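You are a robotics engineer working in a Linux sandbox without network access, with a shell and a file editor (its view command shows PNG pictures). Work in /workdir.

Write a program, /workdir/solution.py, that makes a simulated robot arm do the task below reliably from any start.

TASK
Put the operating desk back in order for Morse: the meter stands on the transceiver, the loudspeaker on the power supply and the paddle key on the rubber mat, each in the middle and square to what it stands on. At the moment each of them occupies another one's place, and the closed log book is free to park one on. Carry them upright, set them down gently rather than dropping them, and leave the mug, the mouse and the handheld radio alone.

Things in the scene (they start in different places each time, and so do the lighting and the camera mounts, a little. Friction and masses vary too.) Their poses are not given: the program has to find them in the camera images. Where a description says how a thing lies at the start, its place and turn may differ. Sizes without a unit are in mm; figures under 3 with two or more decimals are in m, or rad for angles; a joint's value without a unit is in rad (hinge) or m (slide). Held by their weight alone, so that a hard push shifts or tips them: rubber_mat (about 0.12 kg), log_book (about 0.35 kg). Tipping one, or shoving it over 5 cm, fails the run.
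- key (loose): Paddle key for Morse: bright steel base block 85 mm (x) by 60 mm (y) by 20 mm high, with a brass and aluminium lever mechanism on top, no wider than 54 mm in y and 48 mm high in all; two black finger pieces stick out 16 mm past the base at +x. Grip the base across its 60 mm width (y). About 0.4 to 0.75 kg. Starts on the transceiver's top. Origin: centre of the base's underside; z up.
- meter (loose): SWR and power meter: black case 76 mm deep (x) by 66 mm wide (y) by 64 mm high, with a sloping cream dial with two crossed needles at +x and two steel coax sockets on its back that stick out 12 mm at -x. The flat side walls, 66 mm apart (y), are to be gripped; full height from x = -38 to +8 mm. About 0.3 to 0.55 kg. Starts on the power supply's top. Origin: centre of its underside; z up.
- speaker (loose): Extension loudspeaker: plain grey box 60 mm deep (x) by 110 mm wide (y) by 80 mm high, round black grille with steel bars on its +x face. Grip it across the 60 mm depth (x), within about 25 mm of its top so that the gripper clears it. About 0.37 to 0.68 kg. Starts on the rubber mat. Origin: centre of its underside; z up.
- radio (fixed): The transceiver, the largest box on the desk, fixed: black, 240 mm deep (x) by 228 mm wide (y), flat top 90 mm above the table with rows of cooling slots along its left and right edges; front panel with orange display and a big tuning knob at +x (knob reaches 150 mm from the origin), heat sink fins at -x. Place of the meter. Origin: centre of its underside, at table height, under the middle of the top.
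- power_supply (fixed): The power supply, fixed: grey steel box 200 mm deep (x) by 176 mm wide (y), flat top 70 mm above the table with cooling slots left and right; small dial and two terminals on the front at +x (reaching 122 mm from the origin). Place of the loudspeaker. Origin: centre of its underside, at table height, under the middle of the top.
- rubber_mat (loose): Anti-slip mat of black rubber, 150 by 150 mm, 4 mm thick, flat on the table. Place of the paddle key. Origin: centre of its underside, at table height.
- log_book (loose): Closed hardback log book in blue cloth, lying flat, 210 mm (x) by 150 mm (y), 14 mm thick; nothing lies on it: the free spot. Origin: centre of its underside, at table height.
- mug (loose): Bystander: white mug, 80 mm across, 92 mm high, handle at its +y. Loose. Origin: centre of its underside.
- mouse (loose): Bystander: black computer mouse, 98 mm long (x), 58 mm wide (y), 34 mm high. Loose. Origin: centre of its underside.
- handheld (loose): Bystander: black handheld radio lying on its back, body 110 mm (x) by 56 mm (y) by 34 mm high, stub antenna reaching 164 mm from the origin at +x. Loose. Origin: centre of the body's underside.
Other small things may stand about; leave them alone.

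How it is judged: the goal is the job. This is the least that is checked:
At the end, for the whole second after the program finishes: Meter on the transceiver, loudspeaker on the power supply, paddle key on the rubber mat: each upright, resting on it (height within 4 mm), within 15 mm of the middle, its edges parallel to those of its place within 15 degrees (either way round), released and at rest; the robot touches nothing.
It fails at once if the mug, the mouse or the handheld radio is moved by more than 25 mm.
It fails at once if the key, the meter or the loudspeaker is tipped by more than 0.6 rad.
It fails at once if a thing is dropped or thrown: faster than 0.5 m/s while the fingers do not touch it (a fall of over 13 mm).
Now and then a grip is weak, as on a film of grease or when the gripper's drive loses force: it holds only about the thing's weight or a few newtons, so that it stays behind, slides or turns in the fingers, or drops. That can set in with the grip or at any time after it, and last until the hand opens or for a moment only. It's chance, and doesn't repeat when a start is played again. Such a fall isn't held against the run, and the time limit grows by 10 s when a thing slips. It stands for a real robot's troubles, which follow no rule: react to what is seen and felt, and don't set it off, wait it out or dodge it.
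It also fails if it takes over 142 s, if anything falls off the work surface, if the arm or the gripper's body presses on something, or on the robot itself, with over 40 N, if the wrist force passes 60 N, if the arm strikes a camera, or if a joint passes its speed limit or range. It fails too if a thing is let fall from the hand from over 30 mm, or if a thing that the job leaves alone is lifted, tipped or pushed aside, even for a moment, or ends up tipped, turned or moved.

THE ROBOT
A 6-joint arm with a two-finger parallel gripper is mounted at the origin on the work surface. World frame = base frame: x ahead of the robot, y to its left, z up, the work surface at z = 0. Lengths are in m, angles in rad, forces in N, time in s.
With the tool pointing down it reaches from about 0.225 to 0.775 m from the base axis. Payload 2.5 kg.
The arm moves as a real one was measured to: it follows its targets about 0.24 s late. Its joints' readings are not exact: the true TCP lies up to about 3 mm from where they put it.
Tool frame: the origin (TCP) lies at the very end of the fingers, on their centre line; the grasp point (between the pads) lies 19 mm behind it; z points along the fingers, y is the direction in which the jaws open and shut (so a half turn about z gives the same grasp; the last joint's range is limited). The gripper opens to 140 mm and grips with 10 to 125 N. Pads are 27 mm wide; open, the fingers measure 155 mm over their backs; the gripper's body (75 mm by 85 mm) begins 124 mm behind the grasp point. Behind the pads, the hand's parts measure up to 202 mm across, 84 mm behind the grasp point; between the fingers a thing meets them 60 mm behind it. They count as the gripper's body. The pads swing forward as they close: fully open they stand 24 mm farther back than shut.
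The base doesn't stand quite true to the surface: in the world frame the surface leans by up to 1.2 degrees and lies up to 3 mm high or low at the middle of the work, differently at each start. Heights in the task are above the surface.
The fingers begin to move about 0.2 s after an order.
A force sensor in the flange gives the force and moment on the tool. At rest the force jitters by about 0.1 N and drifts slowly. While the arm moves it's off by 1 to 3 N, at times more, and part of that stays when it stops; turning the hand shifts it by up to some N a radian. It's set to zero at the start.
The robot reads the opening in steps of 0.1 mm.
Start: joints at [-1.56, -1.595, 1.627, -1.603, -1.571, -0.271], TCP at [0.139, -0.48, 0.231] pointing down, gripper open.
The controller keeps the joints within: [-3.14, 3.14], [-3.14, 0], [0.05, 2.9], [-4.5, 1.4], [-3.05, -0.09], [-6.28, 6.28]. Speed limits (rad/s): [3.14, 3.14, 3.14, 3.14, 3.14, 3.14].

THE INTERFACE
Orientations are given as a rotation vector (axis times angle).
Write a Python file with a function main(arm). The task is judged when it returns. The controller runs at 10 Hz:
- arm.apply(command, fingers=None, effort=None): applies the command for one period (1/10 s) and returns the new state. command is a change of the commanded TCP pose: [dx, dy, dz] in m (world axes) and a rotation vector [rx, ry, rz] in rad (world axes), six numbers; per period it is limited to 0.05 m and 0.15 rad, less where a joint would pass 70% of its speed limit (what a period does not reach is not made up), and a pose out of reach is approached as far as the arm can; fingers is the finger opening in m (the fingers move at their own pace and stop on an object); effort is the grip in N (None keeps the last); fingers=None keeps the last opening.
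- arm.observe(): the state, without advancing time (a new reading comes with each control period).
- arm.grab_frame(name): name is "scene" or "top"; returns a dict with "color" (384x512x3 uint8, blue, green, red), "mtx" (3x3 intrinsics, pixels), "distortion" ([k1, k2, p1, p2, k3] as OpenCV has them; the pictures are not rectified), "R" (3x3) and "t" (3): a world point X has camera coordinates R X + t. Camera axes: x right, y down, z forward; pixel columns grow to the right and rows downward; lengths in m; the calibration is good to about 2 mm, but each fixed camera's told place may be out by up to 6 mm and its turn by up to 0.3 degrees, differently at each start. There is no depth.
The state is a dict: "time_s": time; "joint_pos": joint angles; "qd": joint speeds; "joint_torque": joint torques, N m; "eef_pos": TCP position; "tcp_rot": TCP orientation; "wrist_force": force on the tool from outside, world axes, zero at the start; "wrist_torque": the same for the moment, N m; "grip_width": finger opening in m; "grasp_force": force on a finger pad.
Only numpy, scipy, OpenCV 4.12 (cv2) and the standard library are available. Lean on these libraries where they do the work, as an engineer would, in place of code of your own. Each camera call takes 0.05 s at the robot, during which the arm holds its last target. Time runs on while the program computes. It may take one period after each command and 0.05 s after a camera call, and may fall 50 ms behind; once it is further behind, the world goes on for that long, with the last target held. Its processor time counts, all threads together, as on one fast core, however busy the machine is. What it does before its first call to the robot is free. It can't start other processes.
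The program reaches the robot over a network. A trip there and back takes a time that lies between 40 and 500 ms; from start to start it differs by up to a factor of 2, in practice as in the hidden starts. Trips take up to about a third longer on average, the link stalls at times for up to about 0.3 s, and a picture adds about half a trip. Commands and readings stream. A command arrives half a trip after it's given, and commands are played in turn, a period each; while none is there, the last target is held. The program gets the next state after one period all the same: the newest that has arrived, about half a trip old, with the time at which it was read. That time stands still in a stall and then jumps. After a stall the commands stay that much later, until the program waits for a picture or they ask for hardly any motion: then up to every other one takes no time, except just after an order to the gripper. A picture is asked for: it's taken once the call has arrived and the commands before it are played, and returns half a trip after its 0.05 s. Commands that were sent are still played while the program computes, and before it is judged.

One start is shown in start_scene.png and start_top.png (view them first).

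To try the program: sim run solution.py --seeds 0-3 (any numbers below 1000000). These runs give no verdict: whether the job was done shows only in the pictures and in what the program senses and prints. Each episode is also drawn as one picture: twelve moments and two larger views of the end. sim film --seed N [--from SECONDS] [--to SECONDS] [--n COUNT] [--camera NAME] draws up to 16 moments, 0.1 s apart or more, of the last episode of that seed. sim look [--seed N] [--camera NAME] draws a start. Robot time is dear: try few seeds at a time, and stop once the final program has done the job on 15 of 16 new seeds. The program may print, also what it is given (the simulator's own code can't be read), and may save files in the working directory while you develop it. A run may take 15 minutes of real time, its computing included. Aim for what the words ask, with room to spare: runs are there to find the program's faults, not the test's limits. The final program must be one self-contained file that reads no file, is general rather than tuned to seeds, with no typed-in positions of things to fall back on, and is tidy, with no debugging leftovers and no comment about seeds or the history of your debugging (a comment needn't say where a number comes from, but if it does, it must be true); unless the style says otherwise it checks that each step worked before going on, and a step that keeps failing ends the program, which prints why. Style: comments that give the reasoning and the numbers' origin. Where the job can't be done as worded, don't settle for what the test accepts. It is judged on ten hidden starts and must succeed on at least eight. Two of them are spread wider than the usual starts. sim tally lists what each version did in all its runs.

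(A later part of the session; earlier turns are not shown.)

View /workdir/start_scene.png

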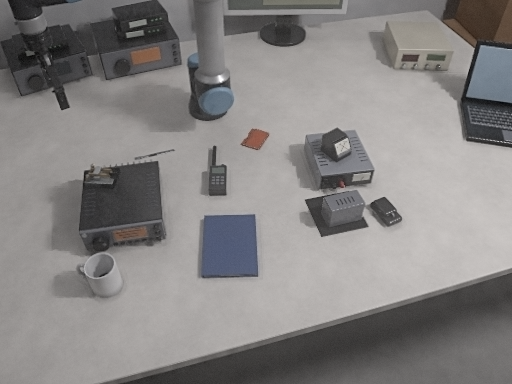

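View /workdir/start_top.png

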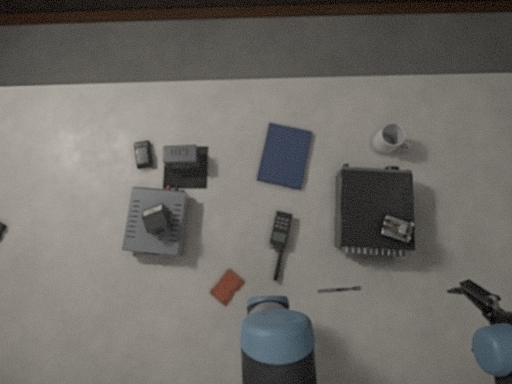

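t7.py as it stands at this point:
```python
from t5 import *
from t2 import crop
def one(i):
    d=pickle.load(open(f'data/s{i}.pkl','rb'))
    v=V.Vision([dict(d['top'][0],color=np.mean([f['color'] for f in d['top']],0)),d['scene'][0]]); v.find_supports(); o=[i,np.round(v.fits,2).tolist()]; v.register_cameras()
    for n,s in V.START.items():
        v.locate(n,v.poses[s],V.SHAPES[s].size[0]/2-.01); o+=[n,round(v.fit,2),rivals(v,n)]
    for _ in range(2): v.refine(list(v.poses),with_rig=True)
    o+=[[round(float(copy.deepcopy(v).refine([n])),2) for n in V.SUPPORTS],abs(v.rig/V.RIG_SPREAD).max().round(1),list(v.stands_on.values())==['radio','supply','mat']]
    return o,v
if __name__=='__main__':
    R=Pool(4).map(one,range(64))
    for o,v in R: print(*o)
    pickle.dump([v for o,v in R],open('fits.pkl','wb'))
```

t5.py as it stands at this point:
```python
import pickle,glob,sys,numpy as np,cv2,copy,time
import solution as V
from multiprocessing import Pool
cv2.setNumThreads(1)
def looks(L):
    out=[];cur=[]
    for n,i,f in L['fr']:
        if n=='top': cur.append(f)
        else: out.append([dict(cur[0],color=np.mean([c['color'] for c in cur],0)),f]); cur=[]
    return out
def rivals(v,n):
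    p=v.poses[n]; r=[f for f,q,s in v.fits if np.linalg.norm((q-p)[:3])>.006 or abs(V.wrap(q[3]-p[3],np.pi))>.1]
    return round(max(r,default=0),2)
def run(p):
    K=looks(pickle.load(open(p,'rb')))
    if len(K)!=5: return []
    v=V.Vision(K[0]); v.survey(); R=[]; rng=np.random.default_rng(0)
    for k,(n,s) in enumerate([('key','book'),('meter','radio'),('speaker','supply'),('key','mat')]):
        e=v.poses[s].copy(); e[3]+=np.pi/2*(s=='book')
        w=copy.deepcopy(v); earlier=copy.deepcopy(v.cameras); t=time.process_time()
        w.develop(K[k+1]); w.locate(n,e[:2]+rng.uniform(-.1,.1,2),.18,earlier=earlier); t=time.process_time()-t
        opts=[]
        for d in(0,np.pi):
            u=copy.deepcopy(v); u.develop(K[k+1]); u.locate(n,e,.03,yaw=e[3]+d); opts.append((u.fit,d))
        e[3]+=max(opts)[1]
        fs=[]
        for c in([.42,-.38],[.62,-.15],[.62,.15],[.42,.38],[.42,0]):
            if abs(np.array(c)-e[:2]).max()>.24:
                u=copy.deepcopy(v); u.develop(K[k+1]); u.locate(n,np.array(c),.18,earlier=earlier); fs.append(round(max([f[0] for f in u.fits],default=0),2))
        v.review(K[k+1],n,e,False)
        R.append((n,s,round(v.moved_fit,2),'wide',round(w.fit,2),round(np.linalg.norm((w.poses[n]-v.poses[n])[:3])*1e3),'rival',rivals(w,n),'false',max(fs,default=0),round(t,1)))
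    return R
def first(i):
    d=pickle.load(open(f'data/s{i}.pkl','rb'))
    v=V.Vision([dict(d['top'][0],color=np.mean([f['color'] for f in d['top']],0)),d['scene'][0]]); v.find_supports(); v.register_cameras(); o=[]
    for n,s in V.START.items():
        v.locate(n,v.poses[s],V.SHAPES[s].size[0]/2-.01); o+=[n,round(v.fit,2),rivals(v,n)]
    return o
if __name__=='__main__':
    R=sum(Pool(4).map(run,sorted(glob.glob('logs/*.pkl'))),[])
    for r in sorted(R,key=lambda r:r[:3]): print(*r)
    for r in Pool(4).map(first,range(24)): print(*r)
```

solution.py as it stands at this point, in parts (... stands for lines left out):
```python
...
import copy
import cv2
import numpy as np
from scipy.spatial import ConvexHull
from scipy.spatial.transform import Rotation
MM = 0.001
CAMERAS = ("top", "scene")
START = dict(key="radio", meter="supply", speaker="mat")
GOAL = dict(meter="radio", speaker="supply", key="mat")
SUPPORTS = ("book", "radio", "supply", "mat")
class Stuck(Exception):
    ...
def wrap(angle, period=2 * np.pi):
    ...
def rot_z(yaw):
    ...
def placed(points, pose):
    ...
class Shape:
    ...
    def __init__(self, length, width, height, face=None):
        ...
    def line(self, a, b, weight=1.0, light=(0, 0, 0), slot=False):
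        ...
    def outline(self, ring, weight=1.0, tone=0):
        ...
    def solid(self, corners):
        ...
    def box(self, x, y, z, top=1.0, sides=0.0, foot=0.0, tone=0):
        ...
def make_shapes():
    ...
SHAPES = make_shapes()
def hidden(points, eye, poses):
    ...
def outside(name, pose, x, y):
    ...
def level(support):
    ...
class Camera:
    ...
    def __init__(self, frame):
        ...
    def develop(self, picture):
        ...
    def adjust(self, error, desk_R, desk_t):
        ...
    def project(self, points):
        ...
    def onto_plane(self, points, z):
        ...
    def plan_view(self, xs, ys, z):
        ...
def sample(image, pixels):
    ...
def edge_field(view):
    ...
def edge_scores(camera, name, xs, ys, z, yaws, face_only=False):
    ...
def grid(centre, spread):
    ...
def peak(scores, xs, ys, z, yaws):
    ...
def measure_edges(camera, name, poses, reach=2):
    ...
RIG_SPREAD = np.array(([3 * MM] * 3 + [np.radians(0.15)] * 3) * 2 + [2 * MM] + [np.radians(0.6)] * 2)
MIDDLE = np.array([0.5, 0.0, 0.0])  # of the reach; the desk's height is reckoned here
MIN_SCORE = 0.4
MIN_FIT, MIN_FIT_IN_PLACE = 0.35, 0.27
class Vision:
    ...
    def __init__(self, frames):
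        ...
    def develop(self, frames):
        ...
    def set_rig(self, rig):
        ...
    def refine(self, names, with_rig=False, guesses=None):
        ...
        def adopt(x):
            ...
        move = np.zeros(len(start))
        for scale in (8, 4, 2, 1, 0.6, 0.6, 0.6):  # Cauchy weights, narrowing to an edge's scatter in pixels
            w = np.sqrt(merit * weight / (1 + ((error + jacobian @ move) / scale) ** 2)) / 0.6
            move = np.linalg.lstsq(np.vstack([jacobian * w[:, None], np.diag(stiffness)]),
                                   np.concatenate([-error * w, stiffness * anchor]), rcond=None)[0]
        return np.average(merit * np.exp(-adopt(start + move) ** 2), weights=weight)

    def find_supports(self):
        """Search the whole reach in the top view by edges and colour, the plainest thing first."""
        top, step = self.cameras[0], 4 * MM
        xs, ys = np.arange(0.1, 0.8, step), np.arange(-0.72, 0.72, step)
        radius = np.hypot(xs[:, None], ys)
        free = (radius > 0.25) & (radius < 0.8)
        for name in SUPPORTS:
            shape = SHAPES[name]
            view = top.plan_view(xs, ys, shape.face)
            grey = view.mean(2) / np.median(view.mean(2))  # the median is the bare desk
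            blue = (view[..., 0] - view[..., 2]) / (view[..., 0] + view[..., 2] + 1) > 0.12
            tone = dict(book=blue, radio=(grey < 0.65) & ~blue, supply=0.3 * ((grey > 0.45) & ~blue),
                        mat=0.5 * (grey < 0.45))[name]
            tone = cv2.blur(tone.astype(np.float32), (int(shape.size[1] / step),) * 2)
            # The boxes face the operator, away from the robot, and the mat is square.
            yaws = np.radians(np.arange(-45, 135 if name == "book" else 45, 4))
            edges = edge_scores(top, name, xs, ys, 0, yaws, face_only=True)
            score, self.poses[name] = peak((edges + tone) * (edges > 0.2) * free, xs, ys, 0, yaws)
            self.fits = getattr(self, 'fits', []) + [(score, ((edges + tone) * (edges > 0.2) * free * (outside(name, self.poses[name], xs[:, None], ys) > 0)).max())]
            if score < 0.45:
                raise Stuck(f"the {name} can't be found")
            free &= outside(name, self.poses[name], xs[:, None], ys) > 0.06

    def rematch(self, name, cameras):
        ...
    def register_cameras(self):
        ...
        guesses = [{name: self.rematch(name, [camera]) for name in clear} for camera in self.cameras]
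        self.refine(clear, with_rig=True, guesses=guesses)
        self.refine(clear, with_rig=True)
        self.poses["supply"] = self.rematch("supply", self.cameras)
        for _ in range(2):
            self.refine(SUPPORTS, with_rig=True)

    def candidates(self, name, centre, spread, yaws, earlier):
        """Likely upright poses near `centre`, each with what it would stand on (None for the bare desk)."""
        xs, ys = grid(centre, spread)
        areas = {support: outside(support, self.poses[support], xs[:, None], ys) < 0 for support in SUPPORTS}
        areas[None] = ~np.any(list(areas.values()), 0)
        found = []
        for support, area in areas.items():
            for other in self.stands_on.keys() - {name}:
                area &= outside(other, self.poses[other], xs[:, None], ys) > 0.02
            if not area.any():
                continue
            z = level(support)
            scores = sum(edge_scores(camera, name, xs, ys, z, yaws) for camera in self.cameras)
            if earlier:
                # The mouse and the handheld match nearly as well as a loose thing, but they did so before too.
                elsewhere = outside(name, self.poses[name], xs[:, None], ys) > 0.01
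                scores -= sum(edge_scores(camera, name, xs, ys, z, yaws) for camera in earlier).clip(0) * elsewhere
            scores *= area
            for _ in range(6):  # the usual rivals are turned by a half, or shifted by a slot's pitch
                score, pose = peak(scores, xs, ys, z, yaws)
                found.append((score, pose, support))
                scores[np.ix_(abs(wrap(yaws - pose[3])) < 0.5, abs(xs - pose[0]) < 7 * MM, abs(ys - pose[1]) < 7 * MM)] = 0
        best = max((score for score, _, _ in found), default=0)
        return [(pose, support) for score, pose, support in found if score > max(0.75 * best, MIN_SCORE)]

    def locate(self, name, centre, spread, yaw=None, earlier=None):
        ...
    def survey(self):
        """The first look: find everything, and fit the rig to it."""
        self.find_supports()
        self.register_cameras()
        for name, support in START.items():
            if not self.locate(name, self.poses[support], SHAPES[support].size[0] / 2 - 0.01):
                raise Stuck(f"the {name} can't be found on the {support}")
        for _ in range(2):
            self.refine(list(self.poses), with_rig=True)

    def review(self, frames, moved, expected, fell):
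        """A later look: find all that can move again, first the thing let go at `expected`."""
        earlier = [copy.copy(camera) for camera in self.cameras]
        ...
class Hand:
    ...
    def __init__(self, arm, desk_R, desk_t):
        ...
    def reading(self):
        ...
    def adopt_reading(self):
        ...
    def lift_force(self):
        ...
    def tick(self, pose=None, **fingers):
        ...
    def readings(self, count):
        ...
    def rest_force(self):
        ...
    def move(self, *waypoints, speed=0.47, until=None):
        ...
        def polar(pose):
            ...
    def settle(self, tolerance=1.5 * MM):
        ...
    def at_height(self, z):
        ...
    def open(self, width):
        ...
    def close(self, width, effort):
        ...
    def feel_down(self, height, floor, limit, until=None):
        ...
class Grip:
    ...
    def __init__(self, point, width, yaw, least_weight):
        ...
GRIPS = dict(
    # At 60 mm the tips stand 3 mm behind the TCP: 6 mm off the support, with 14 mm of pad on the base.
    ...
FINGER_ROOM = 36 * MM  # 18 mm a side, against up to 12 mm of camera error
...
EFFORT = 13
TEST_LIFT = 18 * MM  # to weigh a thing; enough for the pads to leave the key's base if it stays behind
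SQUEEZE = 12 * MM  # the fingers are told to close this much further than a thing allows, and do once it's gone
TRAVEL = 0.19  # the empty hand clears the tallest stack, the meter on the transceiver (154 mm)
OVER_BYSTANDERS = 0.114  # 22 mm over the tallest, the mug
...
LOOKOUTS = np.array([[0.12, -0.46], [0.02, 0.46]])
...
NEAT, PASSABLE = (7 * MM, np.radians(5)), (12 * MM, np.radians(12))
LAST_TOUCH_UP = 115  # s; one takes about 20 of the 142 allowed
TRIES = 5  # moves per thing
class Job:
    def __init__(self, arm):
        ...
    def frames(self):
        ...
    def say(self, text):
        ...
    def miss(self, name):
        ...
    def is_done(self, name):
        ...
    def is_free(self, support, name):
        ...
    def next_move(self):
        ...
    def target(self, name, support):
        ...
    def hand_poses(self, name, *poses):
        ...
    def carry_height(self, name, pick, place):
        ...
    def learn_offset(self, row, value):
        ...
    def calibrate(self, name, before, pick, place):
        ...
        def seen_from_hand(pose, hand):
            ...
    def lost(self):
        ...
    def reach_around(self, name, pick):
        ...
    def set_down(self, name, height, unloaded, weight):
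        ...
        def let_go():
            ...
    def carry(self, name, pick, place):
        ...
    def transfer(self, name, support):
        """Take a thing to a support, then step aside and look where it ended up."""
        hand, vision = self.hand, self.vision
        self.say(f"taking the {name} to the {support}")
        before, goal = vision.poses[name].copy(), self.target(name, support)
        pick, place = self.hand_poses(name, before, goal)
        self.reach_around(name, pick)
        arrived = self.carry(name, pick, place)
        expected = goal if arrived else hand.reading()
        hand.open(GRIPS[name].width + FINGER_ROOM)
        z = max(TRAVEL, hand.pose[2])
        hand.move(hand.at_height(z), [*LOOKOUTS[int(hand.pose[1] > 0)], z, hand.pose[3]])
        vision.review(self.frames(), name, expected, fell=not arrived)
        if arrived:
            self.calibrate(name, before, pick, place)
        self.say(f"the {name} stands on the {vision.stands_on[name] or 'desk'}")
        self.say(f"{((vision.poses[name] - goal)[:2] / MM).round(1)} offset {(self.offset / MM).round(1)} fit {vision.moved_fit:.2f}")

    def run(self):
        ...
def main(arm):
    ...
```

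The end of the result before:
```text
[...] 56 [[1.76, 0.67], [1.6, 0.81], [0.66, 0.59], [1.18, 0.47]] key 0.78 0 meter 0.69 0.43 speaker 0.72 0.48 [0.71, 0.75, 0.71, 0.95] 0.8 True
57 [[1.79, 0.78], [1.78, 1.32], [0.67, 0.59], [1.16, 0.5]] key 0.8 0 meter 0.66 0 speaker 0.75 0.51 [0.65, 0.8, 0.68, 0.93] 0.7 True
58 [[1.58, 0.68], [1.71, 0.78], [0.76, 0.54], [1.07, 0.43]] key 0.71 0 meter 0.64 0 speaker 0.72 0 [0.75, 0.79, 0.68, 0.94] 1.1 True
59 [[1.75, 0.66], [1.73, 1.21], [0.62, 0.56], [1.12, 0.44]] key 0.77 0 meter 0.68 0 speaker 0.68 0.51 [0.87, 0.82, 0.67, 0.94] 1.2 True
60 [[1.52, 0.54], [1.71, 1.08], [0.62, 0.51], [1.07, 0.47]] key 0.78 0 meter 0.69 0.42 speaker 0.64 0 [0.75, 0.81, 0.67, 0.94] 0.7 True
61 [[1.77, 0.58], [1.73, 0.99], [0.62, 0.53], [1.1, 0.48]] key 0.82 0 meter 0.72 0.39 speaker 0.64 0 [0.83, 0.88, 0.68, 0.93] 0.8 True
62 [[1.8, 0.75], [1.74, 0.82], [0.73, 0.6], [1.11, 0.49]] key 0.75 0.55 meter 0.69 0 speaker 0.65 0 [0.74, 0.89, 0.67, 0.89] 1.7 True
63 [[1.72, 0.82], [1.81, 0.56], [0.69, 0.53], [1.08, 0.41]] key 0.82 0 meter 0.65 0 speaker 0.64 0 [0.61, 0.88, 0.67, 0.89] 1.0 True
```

```bash
cd /workdir; python3 - <<'E'
s=open('solution.py').read()
a=s.index("    def find_supports"); b=s.index("    def candidates(")
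s=s[:a]+'''    def find_support(self, name, cameras):
        """Search the whole reach, less the supports found so far, by edges and by colour from above."""
        shape, step = SHAPES[name], 4 * MM
        xs, ys = np.arange(0.1, 0.8, step), np.arange(-0.72, 0.72, step)
        radius = np.hypot(xs[:, None], ys)
        free = (radius > 0.25) & (radius < 0.8)
        for other, pose in self.poses.items():
            free &= outside(other, pose, xs[:, None], ys) > 0.06
        view = cameras[0].plan_view(xs, ys, shape.face)
        grey = view.mean(2) / np.median(view.mean(2))  # the median is the bare desk
        blue = (view[..., 0] - view[..., 2]) / (view[..., 0] + view[..., 2] + 1) > 0.12
        # The loudspeaker covers about half the mat, and the supply's grey says little.
        tone = dict(book=blue, radio=(grey < 0.65) & ~blue, mat=0.5 * (grey < 0.45), supply=0 * grey)[name]
        tone = cv2.blur(tone.astype(np.float32), (int(shape.size[1] / step),) * 2)
        # The boxes face away from the robot, and the mat is square.
        yaws = np.radians(np.arange(-45, 135 if name == "book" else 45, 4))
        edges = np.mean([edge_scores(camera, name, xs, ys, 0, yaws, face_only=True) for camera in cameras], 0)
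        score, self.poses[name] = peak((edges + tone) * (edges > 0.2) * free, xs, ys, 0, yaws)
        self.fits = getattr(self, 'fits', []) + [(score, ((edges + tone) * (edges > 0.2) * free * (outside(name, self.poses[name], xs[:, None], ys) > 0)).max())]
        if score == 0:
            raise Stuck(f"the {name} can't be found")

    def rematch(self, name, cameras):
        """A support's best pose close to the one on record, by its full model."""
        xs, ys = grid(self.poses[name], 0.024)
        yaws = self.poses[name][3] + np.radians(np.arange(-4, 5, 2))
        return peak(sum(edge_scores(camera, name, xs, ys, 0, yaws) for camera in cameras), xs, ys, 0, yaws)[1]

    def find_supports(self):
        # Until the rig is fitted the views disagree by some pixels, so the plain things are matched in each alone.
        plain = ("book", "radio", "mat")
        for name in plain:
            self.find_support(name, self.cameras[:1])
        guesses = [{name: self.rematch(name, [camera]) for name in plain} for camera in self.cameras]
        self.refine(plain, with_rig=True, guesses=guesses)
        self.refine(plain, with_rig=True)
        # The supply is faint and needs both views at once.
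        self.find_support("supply", self.cameras)
        self.poses["supply"] = self.rematch("supply", self.cameras)
        for _ in range(2):
            self.refine(SUPPORTS, with_rig=True)

'''+s[b:]
s=s.replace("        self.register_cameras()\n","")
s=s.replace('''            self.refine(list(self.poses), with_rig=True)
''','''            self.refine(list(self.poses), with_rig=True)
        for name in SUPPORTS:
            if self.refine([name]) < MIN_FIT:
                raise Stuck(f"what was taken for the {name} doesn't look like it")
''')
open('solution.py','w').write(s)
E
cp fits.pkl fits0.pkl; sed -i 's/; v.register_cameras()//; s/; v.register_cameras(); o=/; o=/' t7.py t5.py; OMP_NUM_THREADS=1 python3 t7.py | cut -d'k' -f1 | paste - -; python3 -c "
import pickle,numpy as np,solution
A=pickle.load(open('fits0.pkl','rb'));B=pickle.load(open('fits.pkl','rb'))
print([round(max(np.linalg.norm((a.poses[n]-b.poses[n])[:2]) for n in a.poses)*1e3,1) for a,b in zip(A,B)])
V=solution
# clearance of fingers to the boxes at the speaker pick and key place
c=[]
for v in B:
    P=v.poses; s=V.placed(np.array([[x,y,0] for x in(-.058,.058) for y in(-.014,.014)]),P['speaker']); k=V.placed(np.array([[x,y,0] for x in(-.02,.02) for y in(-.082,.082)]),P['mat'])
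    c.append([min(V.outside(b,P[b],q[:,0],q[:,1]).min() for b in('radio','supply')) for q in(s,k)]+[max(np.hypot(*P[n][:2]) for n in P)])
print(np.sort(np.array(c),0)[[0,1,2,3,-1]].round(3))
"
```

```text
0 [[1.76, 0.78], [1.69, 0.79], [1.11, 0.5], [0.5, 0.0]] 	1 [[1.8, 0.71], [1.55, 1.08], [1.19, 0.6], [0.45, 0.24]] 
2 [[1.77, 0.56], [1.75, 0.8], [1.1, 0.52], [0.47, 0.25]] 	3 [[1.77, 0.86], [1.79, 0.73], [1.13, 0.5], [0.54, 0.26]] 
4 [[1.81, 0.66], [1.74, 1.05], [1.15, 0.49], [0.44, 0.23]] 	5 [[1.85, 0.73], [1.65, 1.17], [1.06, 0.63], [0.52, 0.2]] 
6 [[1.7, 0.68], [1.72, 1.24], [1.11, 0.44], [0.5, 0.26]] 	7 [[1.77, 0.6], [1.77, 1.23], [1.05, 0.51], [0.54, 0.21]] 
8 [[1.81, 0.69], [1.74, 1.05], [1.17, 0.55], [0.56, 0.28]] 	9 [[1.78, 0.7], [1.64, 0.88], [1.09, 0.48], [0.46, 0.21]] 
10 [[1.72, 0.57], [1.78, 0.75], [1.11, 0.48], [0.47, 0.0]] 	11 [[1.81, 0.67], [1.69, 1.15], [1.13, 0.62], [0.54, 0.27]] 
12 [[1.72, 0.69], [1.68, 1.24], [1.16, 0.54], [0.5, 0.0]] 	13 [[1.8, 0.57], [1.64, 0.78], [1.14, 0.46], [0.42, -0.0]] 
14 [[1.8, 0.74], [1.81, 0.81], [1.15, 0.58], [0.53, 0.24]] 	15 [[1.71, 0.63], [1.67, 0.7], [1.11, 0.48], [0.53, 0.24]] 
16 [[1.83, 0.71], [1.77, 0.91], [1.14, 0.49], [0.51, 0.23]] 	17 [[1.78, 0.62], [1.44, 0.87], [1.13, 0.5], [0.47, 0.23]] 
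18 [[1.79, 0.57], [1.7, 1.09], [1.15, 0.48], [0.45, 0.23]] 	19 [[1.81, 0.66], [1.73, 1.07], [0.93, 0.52], [0.48, 0.24]] 
20 [[1.72, 0.72], [1.69, 0.83], [1.1, 0.6], [0.49, 0.2]] 	21 [[1.74, 0.61], [1.72, 0.8], [1.14, 0.48], [0.49, 0.25]] 
22 [[1.78, 0.65], [1.76, 0.82], [1.1, 0.52], [0.43, 0.21]] 	23 [[1.84, 0.58], [1.77, 1.21], [1.13, 0.59], [0.52, 0.22]] 
24 [[1.81, 0.67], [1.56, 0.85], [1.09, 0.64], [0.37, 0.22]] 	25 [[1.73, 0.63], [1.7, 0.7], [1.0, 0.43], [0.48, 0.22]] 
26 [[1.8, 0.64], [1.76, 1.13], [1.09, 0.53], [0.47, 0.22]] 	27 [[1.78, 0.72], [1.73, 1.04], [1.12, 0.56], [0.48, 0.24]] 
28 [[1.77, 0.6], [1.69, 1.03], [1.17, 0.51], [0.5, 0.23]] 	29 [[1.79, 0.61], [1.76, 1.02], [1.15, 0.57], [0.48, 0.24]] 
30 [[1.81, 0.73], [1.63, 0.71], [1.12, 0.55], [0.48, 0.2]] 	31 [[1.77, 0.59], [1.75, 0.8], [1.16, 0.48], [0.42, -0.0]] 
32 [[1.8, 0.68], [1.81, 1.35], [1.14, 0.52], [0.49, 0.2]] 	33 [[1.81, 0.74], [1.72, 1.09], [1.14, 0.45], [0.42, 0.27]] 
34 [[1.71, 0.66], [1.67, 0.9], [1.11, 0.62], [0.43, 0.24]] 	35 [[1.78, 0.6], [1.4, 0.7], [1.03, 0.49], [0.42, 0.22]] 
36 [[1.78, 0.67], [1.7, 1.07], [1.12, 0.48], [0.51, 0.22]] 	37 [[1.79, 0.68], [1.78, 0.8], [1.13, 0.46], [0.44, 0.24]] 
38 [[1.73, 0.59], [1.6, 1.1], [1.13, 0.49], [0.42, 0.2]] 	39 [[1.84, 0.79], [1.81, 0.8], [1.15, 0.51], [0.4, 0.23]] 
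40 [[1.76, 0.68], [1.54, 0.74], [1.09, 0.47], [0.49, 0.25]] 	41 [[1.69, 0.64], [1.68, 1.01], [1.05, 0.49], [0.51, -0.0]] 
42 [[1.63, 0.57], [1.75, 0.87], [0.98, 0.47], [0.46, 0.22]] 	43 [[1.81, 0.71], [1.86, 0.78], [1.16, 0.59], [0.45, 0.21]] 
44 [[1.78, 0.75], [1.72, 1.1], [1.08, 0.51], [0.47, 0.24]] 	45 [[1.79, 0.68], [1.75, 1.21], [1.12, 0.57], [0.44, 0.24]] 
46 [[1.84, 0.6], [1.68, 1.01], [1.07, 0.62], [0.51, 0.0]] 	47 [[1.82, 0.7], [1.72, 1.13], [1.1, 0.54], [0.45, 0.21]] 
48 [[1.78, 0.77], [1.64, 0.95], [1.04, 0.53], [0.48, 0.24]] 	49 [[1.66, 0.54], [1.79, 0.8], [1.12, 0.57], [0.48, 0.0]] 
50 [[1.77, 0.55], [1.72, 1.01], [1.13, 0.53], [0.47, 0.0]] 	51 [[1.77, 0.6], [1.77, 1.06], [1.12, 0.51], [0.53, 0.27]] 
52 [[1.76, 0.61], [1.72, 1.06], [1.15, 0.52], [0.52, 0.23]] 	53 [[1.83, 0.76], [1.65, 0.89], [1.1, 0.5], [0.51, 0.23]] 
54 [[1.69, 0.55], [1.73, 0.72], [0.91, 0.48], [0.45, 0.22]] 	55 [[1.78, 0.74], [1.66, 0.78], [1.17, 0.59], [0.51, -0.0]] 
56 [[1.76, 0.67], [1.6, 0.81], [1.18, 0.55], [0.53, 0.29]] 	57 [[1.79, 0.78], [1.78, 1.32], [1.16, 0.5], [0.47, 0.27]] 
58 [[1.58, 0.68], [1.71, 0.78], [1.07, 0.43], [0.52, 0.22]] 	59 [[1.75, 0.66], [1.73, 1.21], [1.12, 0.5], [0.45, 0.23]] 
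60 [[1.52, 0.54], [1.71, 1.08], [1.07, 0.47], [0.44, 0.0]] 	61 [[1.77, 0.58], [1.73, 0.99], [1.1, 0.48], [0.4, 0.21]] 
62 [[1.8, 0.75], [1.74, 0.82], [1.11, 0.51], [0.49, 0.22]] 	63 [[1.72, 0.82], [1.81, 0.56], [1.08, 0.41], [0.45, 0.21]] 
[np.float64(0.0), np.float64(0.1), np.float64(0.1), np.float64(0.0), np.float64(0.0), np.float64(0.1), np.float64(0.0), np.float64(0.0), np.float64(0.0), np.float64(0.2), np.float64(0.0), np.float64(0.1), np.float64(0.2), np.float64(0.2), np.float64(0.0), np.float64(0.2), np.float64(0.1), np.float64(0.0), np.float64(0.1), np.float64(0.1), np.float64(0.0), np.float64(0.2), np.float64(0.1), np.float64(0.4), np.float64(0.0), np.float64(0.0), np.float64(0.0), np.float64(0.0), np.float64(0.0), np.float64(0.1), np.float64(0.1), np.float64(0.1), np.float64(0.1), np.float64(0.0), np.float64(0.1), np.float64(0.1), np.float64(0.0), np.float64(0.0), np.float64(0.6), np.float64(0.1), np.float64(0.6), np.float64(0.1), np.float64(0.0), np.float64(0.0), np.float64(0.1), np.float64(0.1), np.float64(0.0), np.float64(0.1), np.float64(0.0), np.float64(0.0), np.float64(0.1), np.float64(0.1), np.float64(0.1), np.float64(0.0), np.float64(0.3), np.float64(0.1), np.float64(0.3), np.float64(0.0), np.float64(0.0), np.float64(0.0), np.float64(0.1), np.float64(0.0), np.float64(0.3), np.float64(0.1)]
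[[0.026 0.014 0.633]
 [0.03  0.018 0.654]
 [0.034 0.021 0.655]
 [0.039 0.026 0.655]
 [0.449 0.401 0.719]]
```

```bash
cd /workdir; python3 - <<'E'
s=open('solution.py').read()
s=s.replace("        hand.open(GRIPS[name].width + FINGER_ROOM)\n","        # A thing that was set down is centred between the pads, so the hand can stay narrow beside its neighbours.\n        hand.open(GRIPS[name].width + (FINGER_ROOM * 2 / 3 if arrived else FINGER_ROOM))\n")
open('solution.py','w').write(s)
E
cat > inj.py <<'E'

_ch=Job.carry_height; _tk=Hand.tick; _tg=Job.target; INJ={}
def ch(s,name,pick,place):
    if name==DROP[0] and 'a' not in INJ and abs(place[2]-GRIPS[name].point[2]-level(DROP[1]))<1e-4:
        a,b=np.arctan2(pick[1],pick[0]),np.arctan2(place[1],place[0]); INJ.update(a=a,b=b,n=0,w=GRIPS[name].width)
    return _ch(s,name,pick,place)
def tk(s,pose=None,**k):
    if 'a' in INJ and INJ['n']<4 and (INJ['n'] or (np.arctan2(s.pose[1],s.pose[0])-INJ['a'])/(INJ['b']-INJ['a'])>DROP[2]):
        INJ['n']+=1
        if INJ['n']==1: k=dict(fingers=INJ['w']+.003); print('INJECT',s.state['time_s'])
        if INJ['n']==4: k=dict(fingers=INJ['w']-SQUEEZE)
    _tk(s,pose,**k)
def tg(s,name,sup):
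    g=_tg(s,name,sup)
    if name==MISS and 'm' not in INJ and sup!='book': INJ['m']=1; g[:2]+=[.008,-.008]
    return g
Job.carry_height=ch; Hand.tick=tk; Job.target=tg
E
run(){ (cat solution.py; echo "DROP=$2; MISS=$3"; cat inj.py devtail.py) > inject.py; sim run inject.py --seeds $1; }
run 13 "('speaker','supply',.0)" None >/dev/null 2>&1 &
wait; run 11 "('key','mat',.75)" "'meter'"; run 9 "('meter','radio',.45)" None;  run 6 "('speaker','supply',.15)" None; sim tally | tail -12
```

```text
seed 11: ran (126.71 s, 4.18 s of it while the program computed)
  peaks (forces smoothed over 0.04 s; joint_speed as a share of its limit): {'wrist_N': 18.34, 'joint_speed': 0.58}
  printed:
      2.7 s  taking the key to the book
     22.0 s  touch -2.6 then -0.4
     25.2 s  the key stands on the book
     25.2 s  [-6.2 -0.9] offset [ 5.4 -0.9] fit 0.74
     25.2 s  taking the meter to the radio
     41.5 s  touch 1.8 then 1.0
     45.0 s  the meter stands on the radio
     45.0 s  [ 1.6 -2. ] offset [ 5.4 -0.7] fit 0.60
     45.0 s  taking the speaker to the supply
     63.9 s  touch 0.1 then 2.7
     67.6 s  the speaker stands on the supply
     67.6 s  [0.7 1.7] offset [ 5.1 -0.6] fit 0.64
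     67.6 s  taking the key to the mat
    INJECT 78.5167
     79.2 s  the key slipped from the fingers
     80.9 s  the key stands on the desk
     80.9 s  [123.6  81.2] offset [ 5.1 -0.6] fit 0.58
     80.9 s  taking the key to the mat
    107.5 s  touch -0.5 then 5.4
    109.6 s  the key stands on the mat
    109.6 s  [ 0.  -1.7] offset [ 4.9 -0.3] fit 0.75
    109.6 s  taking the meter to the radio
    121.4 s  touch -0.1 then 0.8
    124.8 s  the meter stands on the radio
    124.8 s  [-0.3 -0.5] offset [ 5.  -0.2] fit 0.61
    124.8 s  meter on the radio: 0.6 mm off the middle, 0.3 degrees askew
    124.8 s  speaker on the supply: 1.8 mm off the middle, 0.2 degrees askew
    124.8 s  key on the mat: 1.6 mm off the middle, 1.2 degrees askew
    The desk is in order.
    log 0.00295
seed 11 drawn, picture: /workdir/pics/film_89_11.png
1 run
seed 9: ran (126.33 s, 6.03 s of it while the program computed)
  peaks (forces smoothed over 0.04 s; joint_speed as a share of its limit): {'wrist_N': 22.9, 'joint_speed': 0.53}
  printed:
      2.9 s  taking the key to the book
     21.6 s  touch 1.6 then 0.2
     24.8 s  the key stands on the book
     24.8 s  [3.1 8.5] offset [-2.9 -5.4] fit 0.83
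     24.8 s  taking the meter to the radio
    INJECT 32.6083
     33.2 s  the meter slipped from the fingers
     36.7 s  the meter stands on the desk
     36.7 s  [ -13.2 -230.3] offset [-2.9 -5.4] fit 0.71
     36.7 s  taking the meter to the radio
     64.8 s  touch -0.8 then 0.6
     68.7 s  the meter stands on the radio
     68.7 s  [0.3 1. ] offset [-3.1 -5.6] fit 0.56
     68.7 s  taking the speaker to the supply
     87.7 s  touch 3.5 then 1.8
     89.6 s  the speaker stands on the supply
     89.6 s  [ 2.1 -1.7] offset [-4.2 -5.9] fit 0.65
     89.6 s  taking the key to the mat
     97.2 s  the key stayed behind
    100.2 s  the key stands on the book
    100.2 s  [ 120.9 -663.4] offset [-4.2 -5.9] fit 0.81
    100.2 s  taking the key to the mat
    121.6 s  touch -2.7 then 3.0
    124.4 s  the key stands on the mat
    124.4 s  [-1.4 -0.6] offset [-3.9 -5.6] fit 0.71
    124.4 s  meter on the radio: 1.1 mm off the middle, 0.9 degrees askew
    124.4 s  speaker on the supply: 2.2 mm off the middle, 0.7 degrees askew
    124.4 s  key on the mat: 1.4 mm off the middle, 0.5 degrees askew
    The desk is in order.
    log 0.03699
seed 9 drawn, picture: /workdir/pics/film_90_9.png
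1 run
seed 6: ran (135.83 s, 12.19 s of it while the program computed)
  peaks (forces smoothed over 0.04 s; joint_speed as a share of its limit): {'wrist_N': 11.3, 'joint_speed': 0.5}
  printed:
      3.1 s  taking the key to the book
     20.5 s  touch 0.0 then 0.3
     24.2 s  the key stands on the book
     24.2 s  [ 0.3 -0.2] offset [-0.2  0. ] fit 0.71
     24.2 s  taking the meter to the radio
     43.6 s  touch 0.6 then 1.8
     46.9 s  the meter stands on the radio
     46.9 s  [-2.4  1. ] offset [0.4 0.5] fit 0.57
     46.9 s  taking the speaker to the supply
    INJECT 57.45
     58.1 s  the speaker slipped from the fingers
     61.0 s  the speaker stands on the desk
     61.0 s  [-17.9 540.2] offset [0.4 0.5] fit 0.58
     61.0 s  taking the speaker to the supply
     76.1 s  the fingers closed to 67 mm, which isn't the speaker's width
     79.0 s  the speaker stands on the desk
     79.0 s  [-20.2 540.6] offset [0.4 0.5] fit 0.60
     79.0 s  taking the speaker to the supply
     93.6 s  the fingers closed to 67 mm, which isn't the speaker's width
     96.6 s  the speaker stands on the desk
     96.6 s  [-21.8 540.7] offset [0.4 0.5] fit 0.63
     96.6 s  taking the speaker to the supply
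    112.3 s  the fingers closed to 67 mm, which isn't the speaker's width
    115.1 s  the speaker stands on the desk
    115.1 s  [-22.9 540.9] offset [0.4 0.5] fit 0.61
    115.1 s  taking the speaker to the supply
    129.3 s  the fingers closed to 66 mm, which isn't the speaker's width
    132.0 s  the speaker stands on the desk
    132.0 s  [-13.8 539. ] offset [0.4 0.5] fit 0.66
    Stopped: the speaker isn't in its place after 5 moves.
    log 0.01024
seed 6 drawn, picture: /workdir/pics/film_91_6.png
1 run
version 2, cap.py: 62 runs, on seeds 2-63; peak wrist force 0 N, highest fall 0 mm, largest shift of a thing to be left alone 0 mm
version 3, exp1.py: 1 runs, on seeds 0; peak wrist force 25 N, highest fall 0 mm, largest shift of a thing to be left alone 0 mm
version 4, dev.py: 2 runs, on seeds 0-1; peak wrist force 47 N, highest fall 0 mm, largest shift of a thing to be left alone 0 mm
version 5, exp2.py: 2 runs, on seeds 2-3; peak wrist force 49 N, highest fall 0 mm, largest shift of a thing to be left alone 0 mm
version 6, dev.py: 8 runs, on seeds 1-8; peak wrist force 35 N, highest fall 0 mm, largest shift of a thing to be left alone 0 mm
version 7, dev.py: 6 runs, on seeds 6-11; peak wrist force 68 N, highest fall 0 mm, largest shift of a thing to be left alone 0 mm
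version 8, dev.py: 4 runs, on seeds 9,11-13; peak wrist force 22 N, highest fall 0 mm, largest shift of a thing to be left alone 0 mm
version 9, inject.py: 1 runs, on seeds 13; peak wrist force 14 N, highest fall 66 mm, largest shift of a thing to be left alone 0 mm
version 10, inject.py: 1 runs, on seeds 11; peak wrist force 18 N, highest fall 145 mm, largest shift of a thing to be left alone 0 mm
version 11, inject.py: 1 runs, on seeds 9; peak wrist force 23 N, highest fall 65 mm, largest shift of a thing to be left alone 1 mm
version 12, inject.py: 1 runs, on seeds 6; peak wrist force 11 N, highest fall 165 mm, largest shift of a thing to be left alone 2 mm
The program as it stands hasn't run.
```

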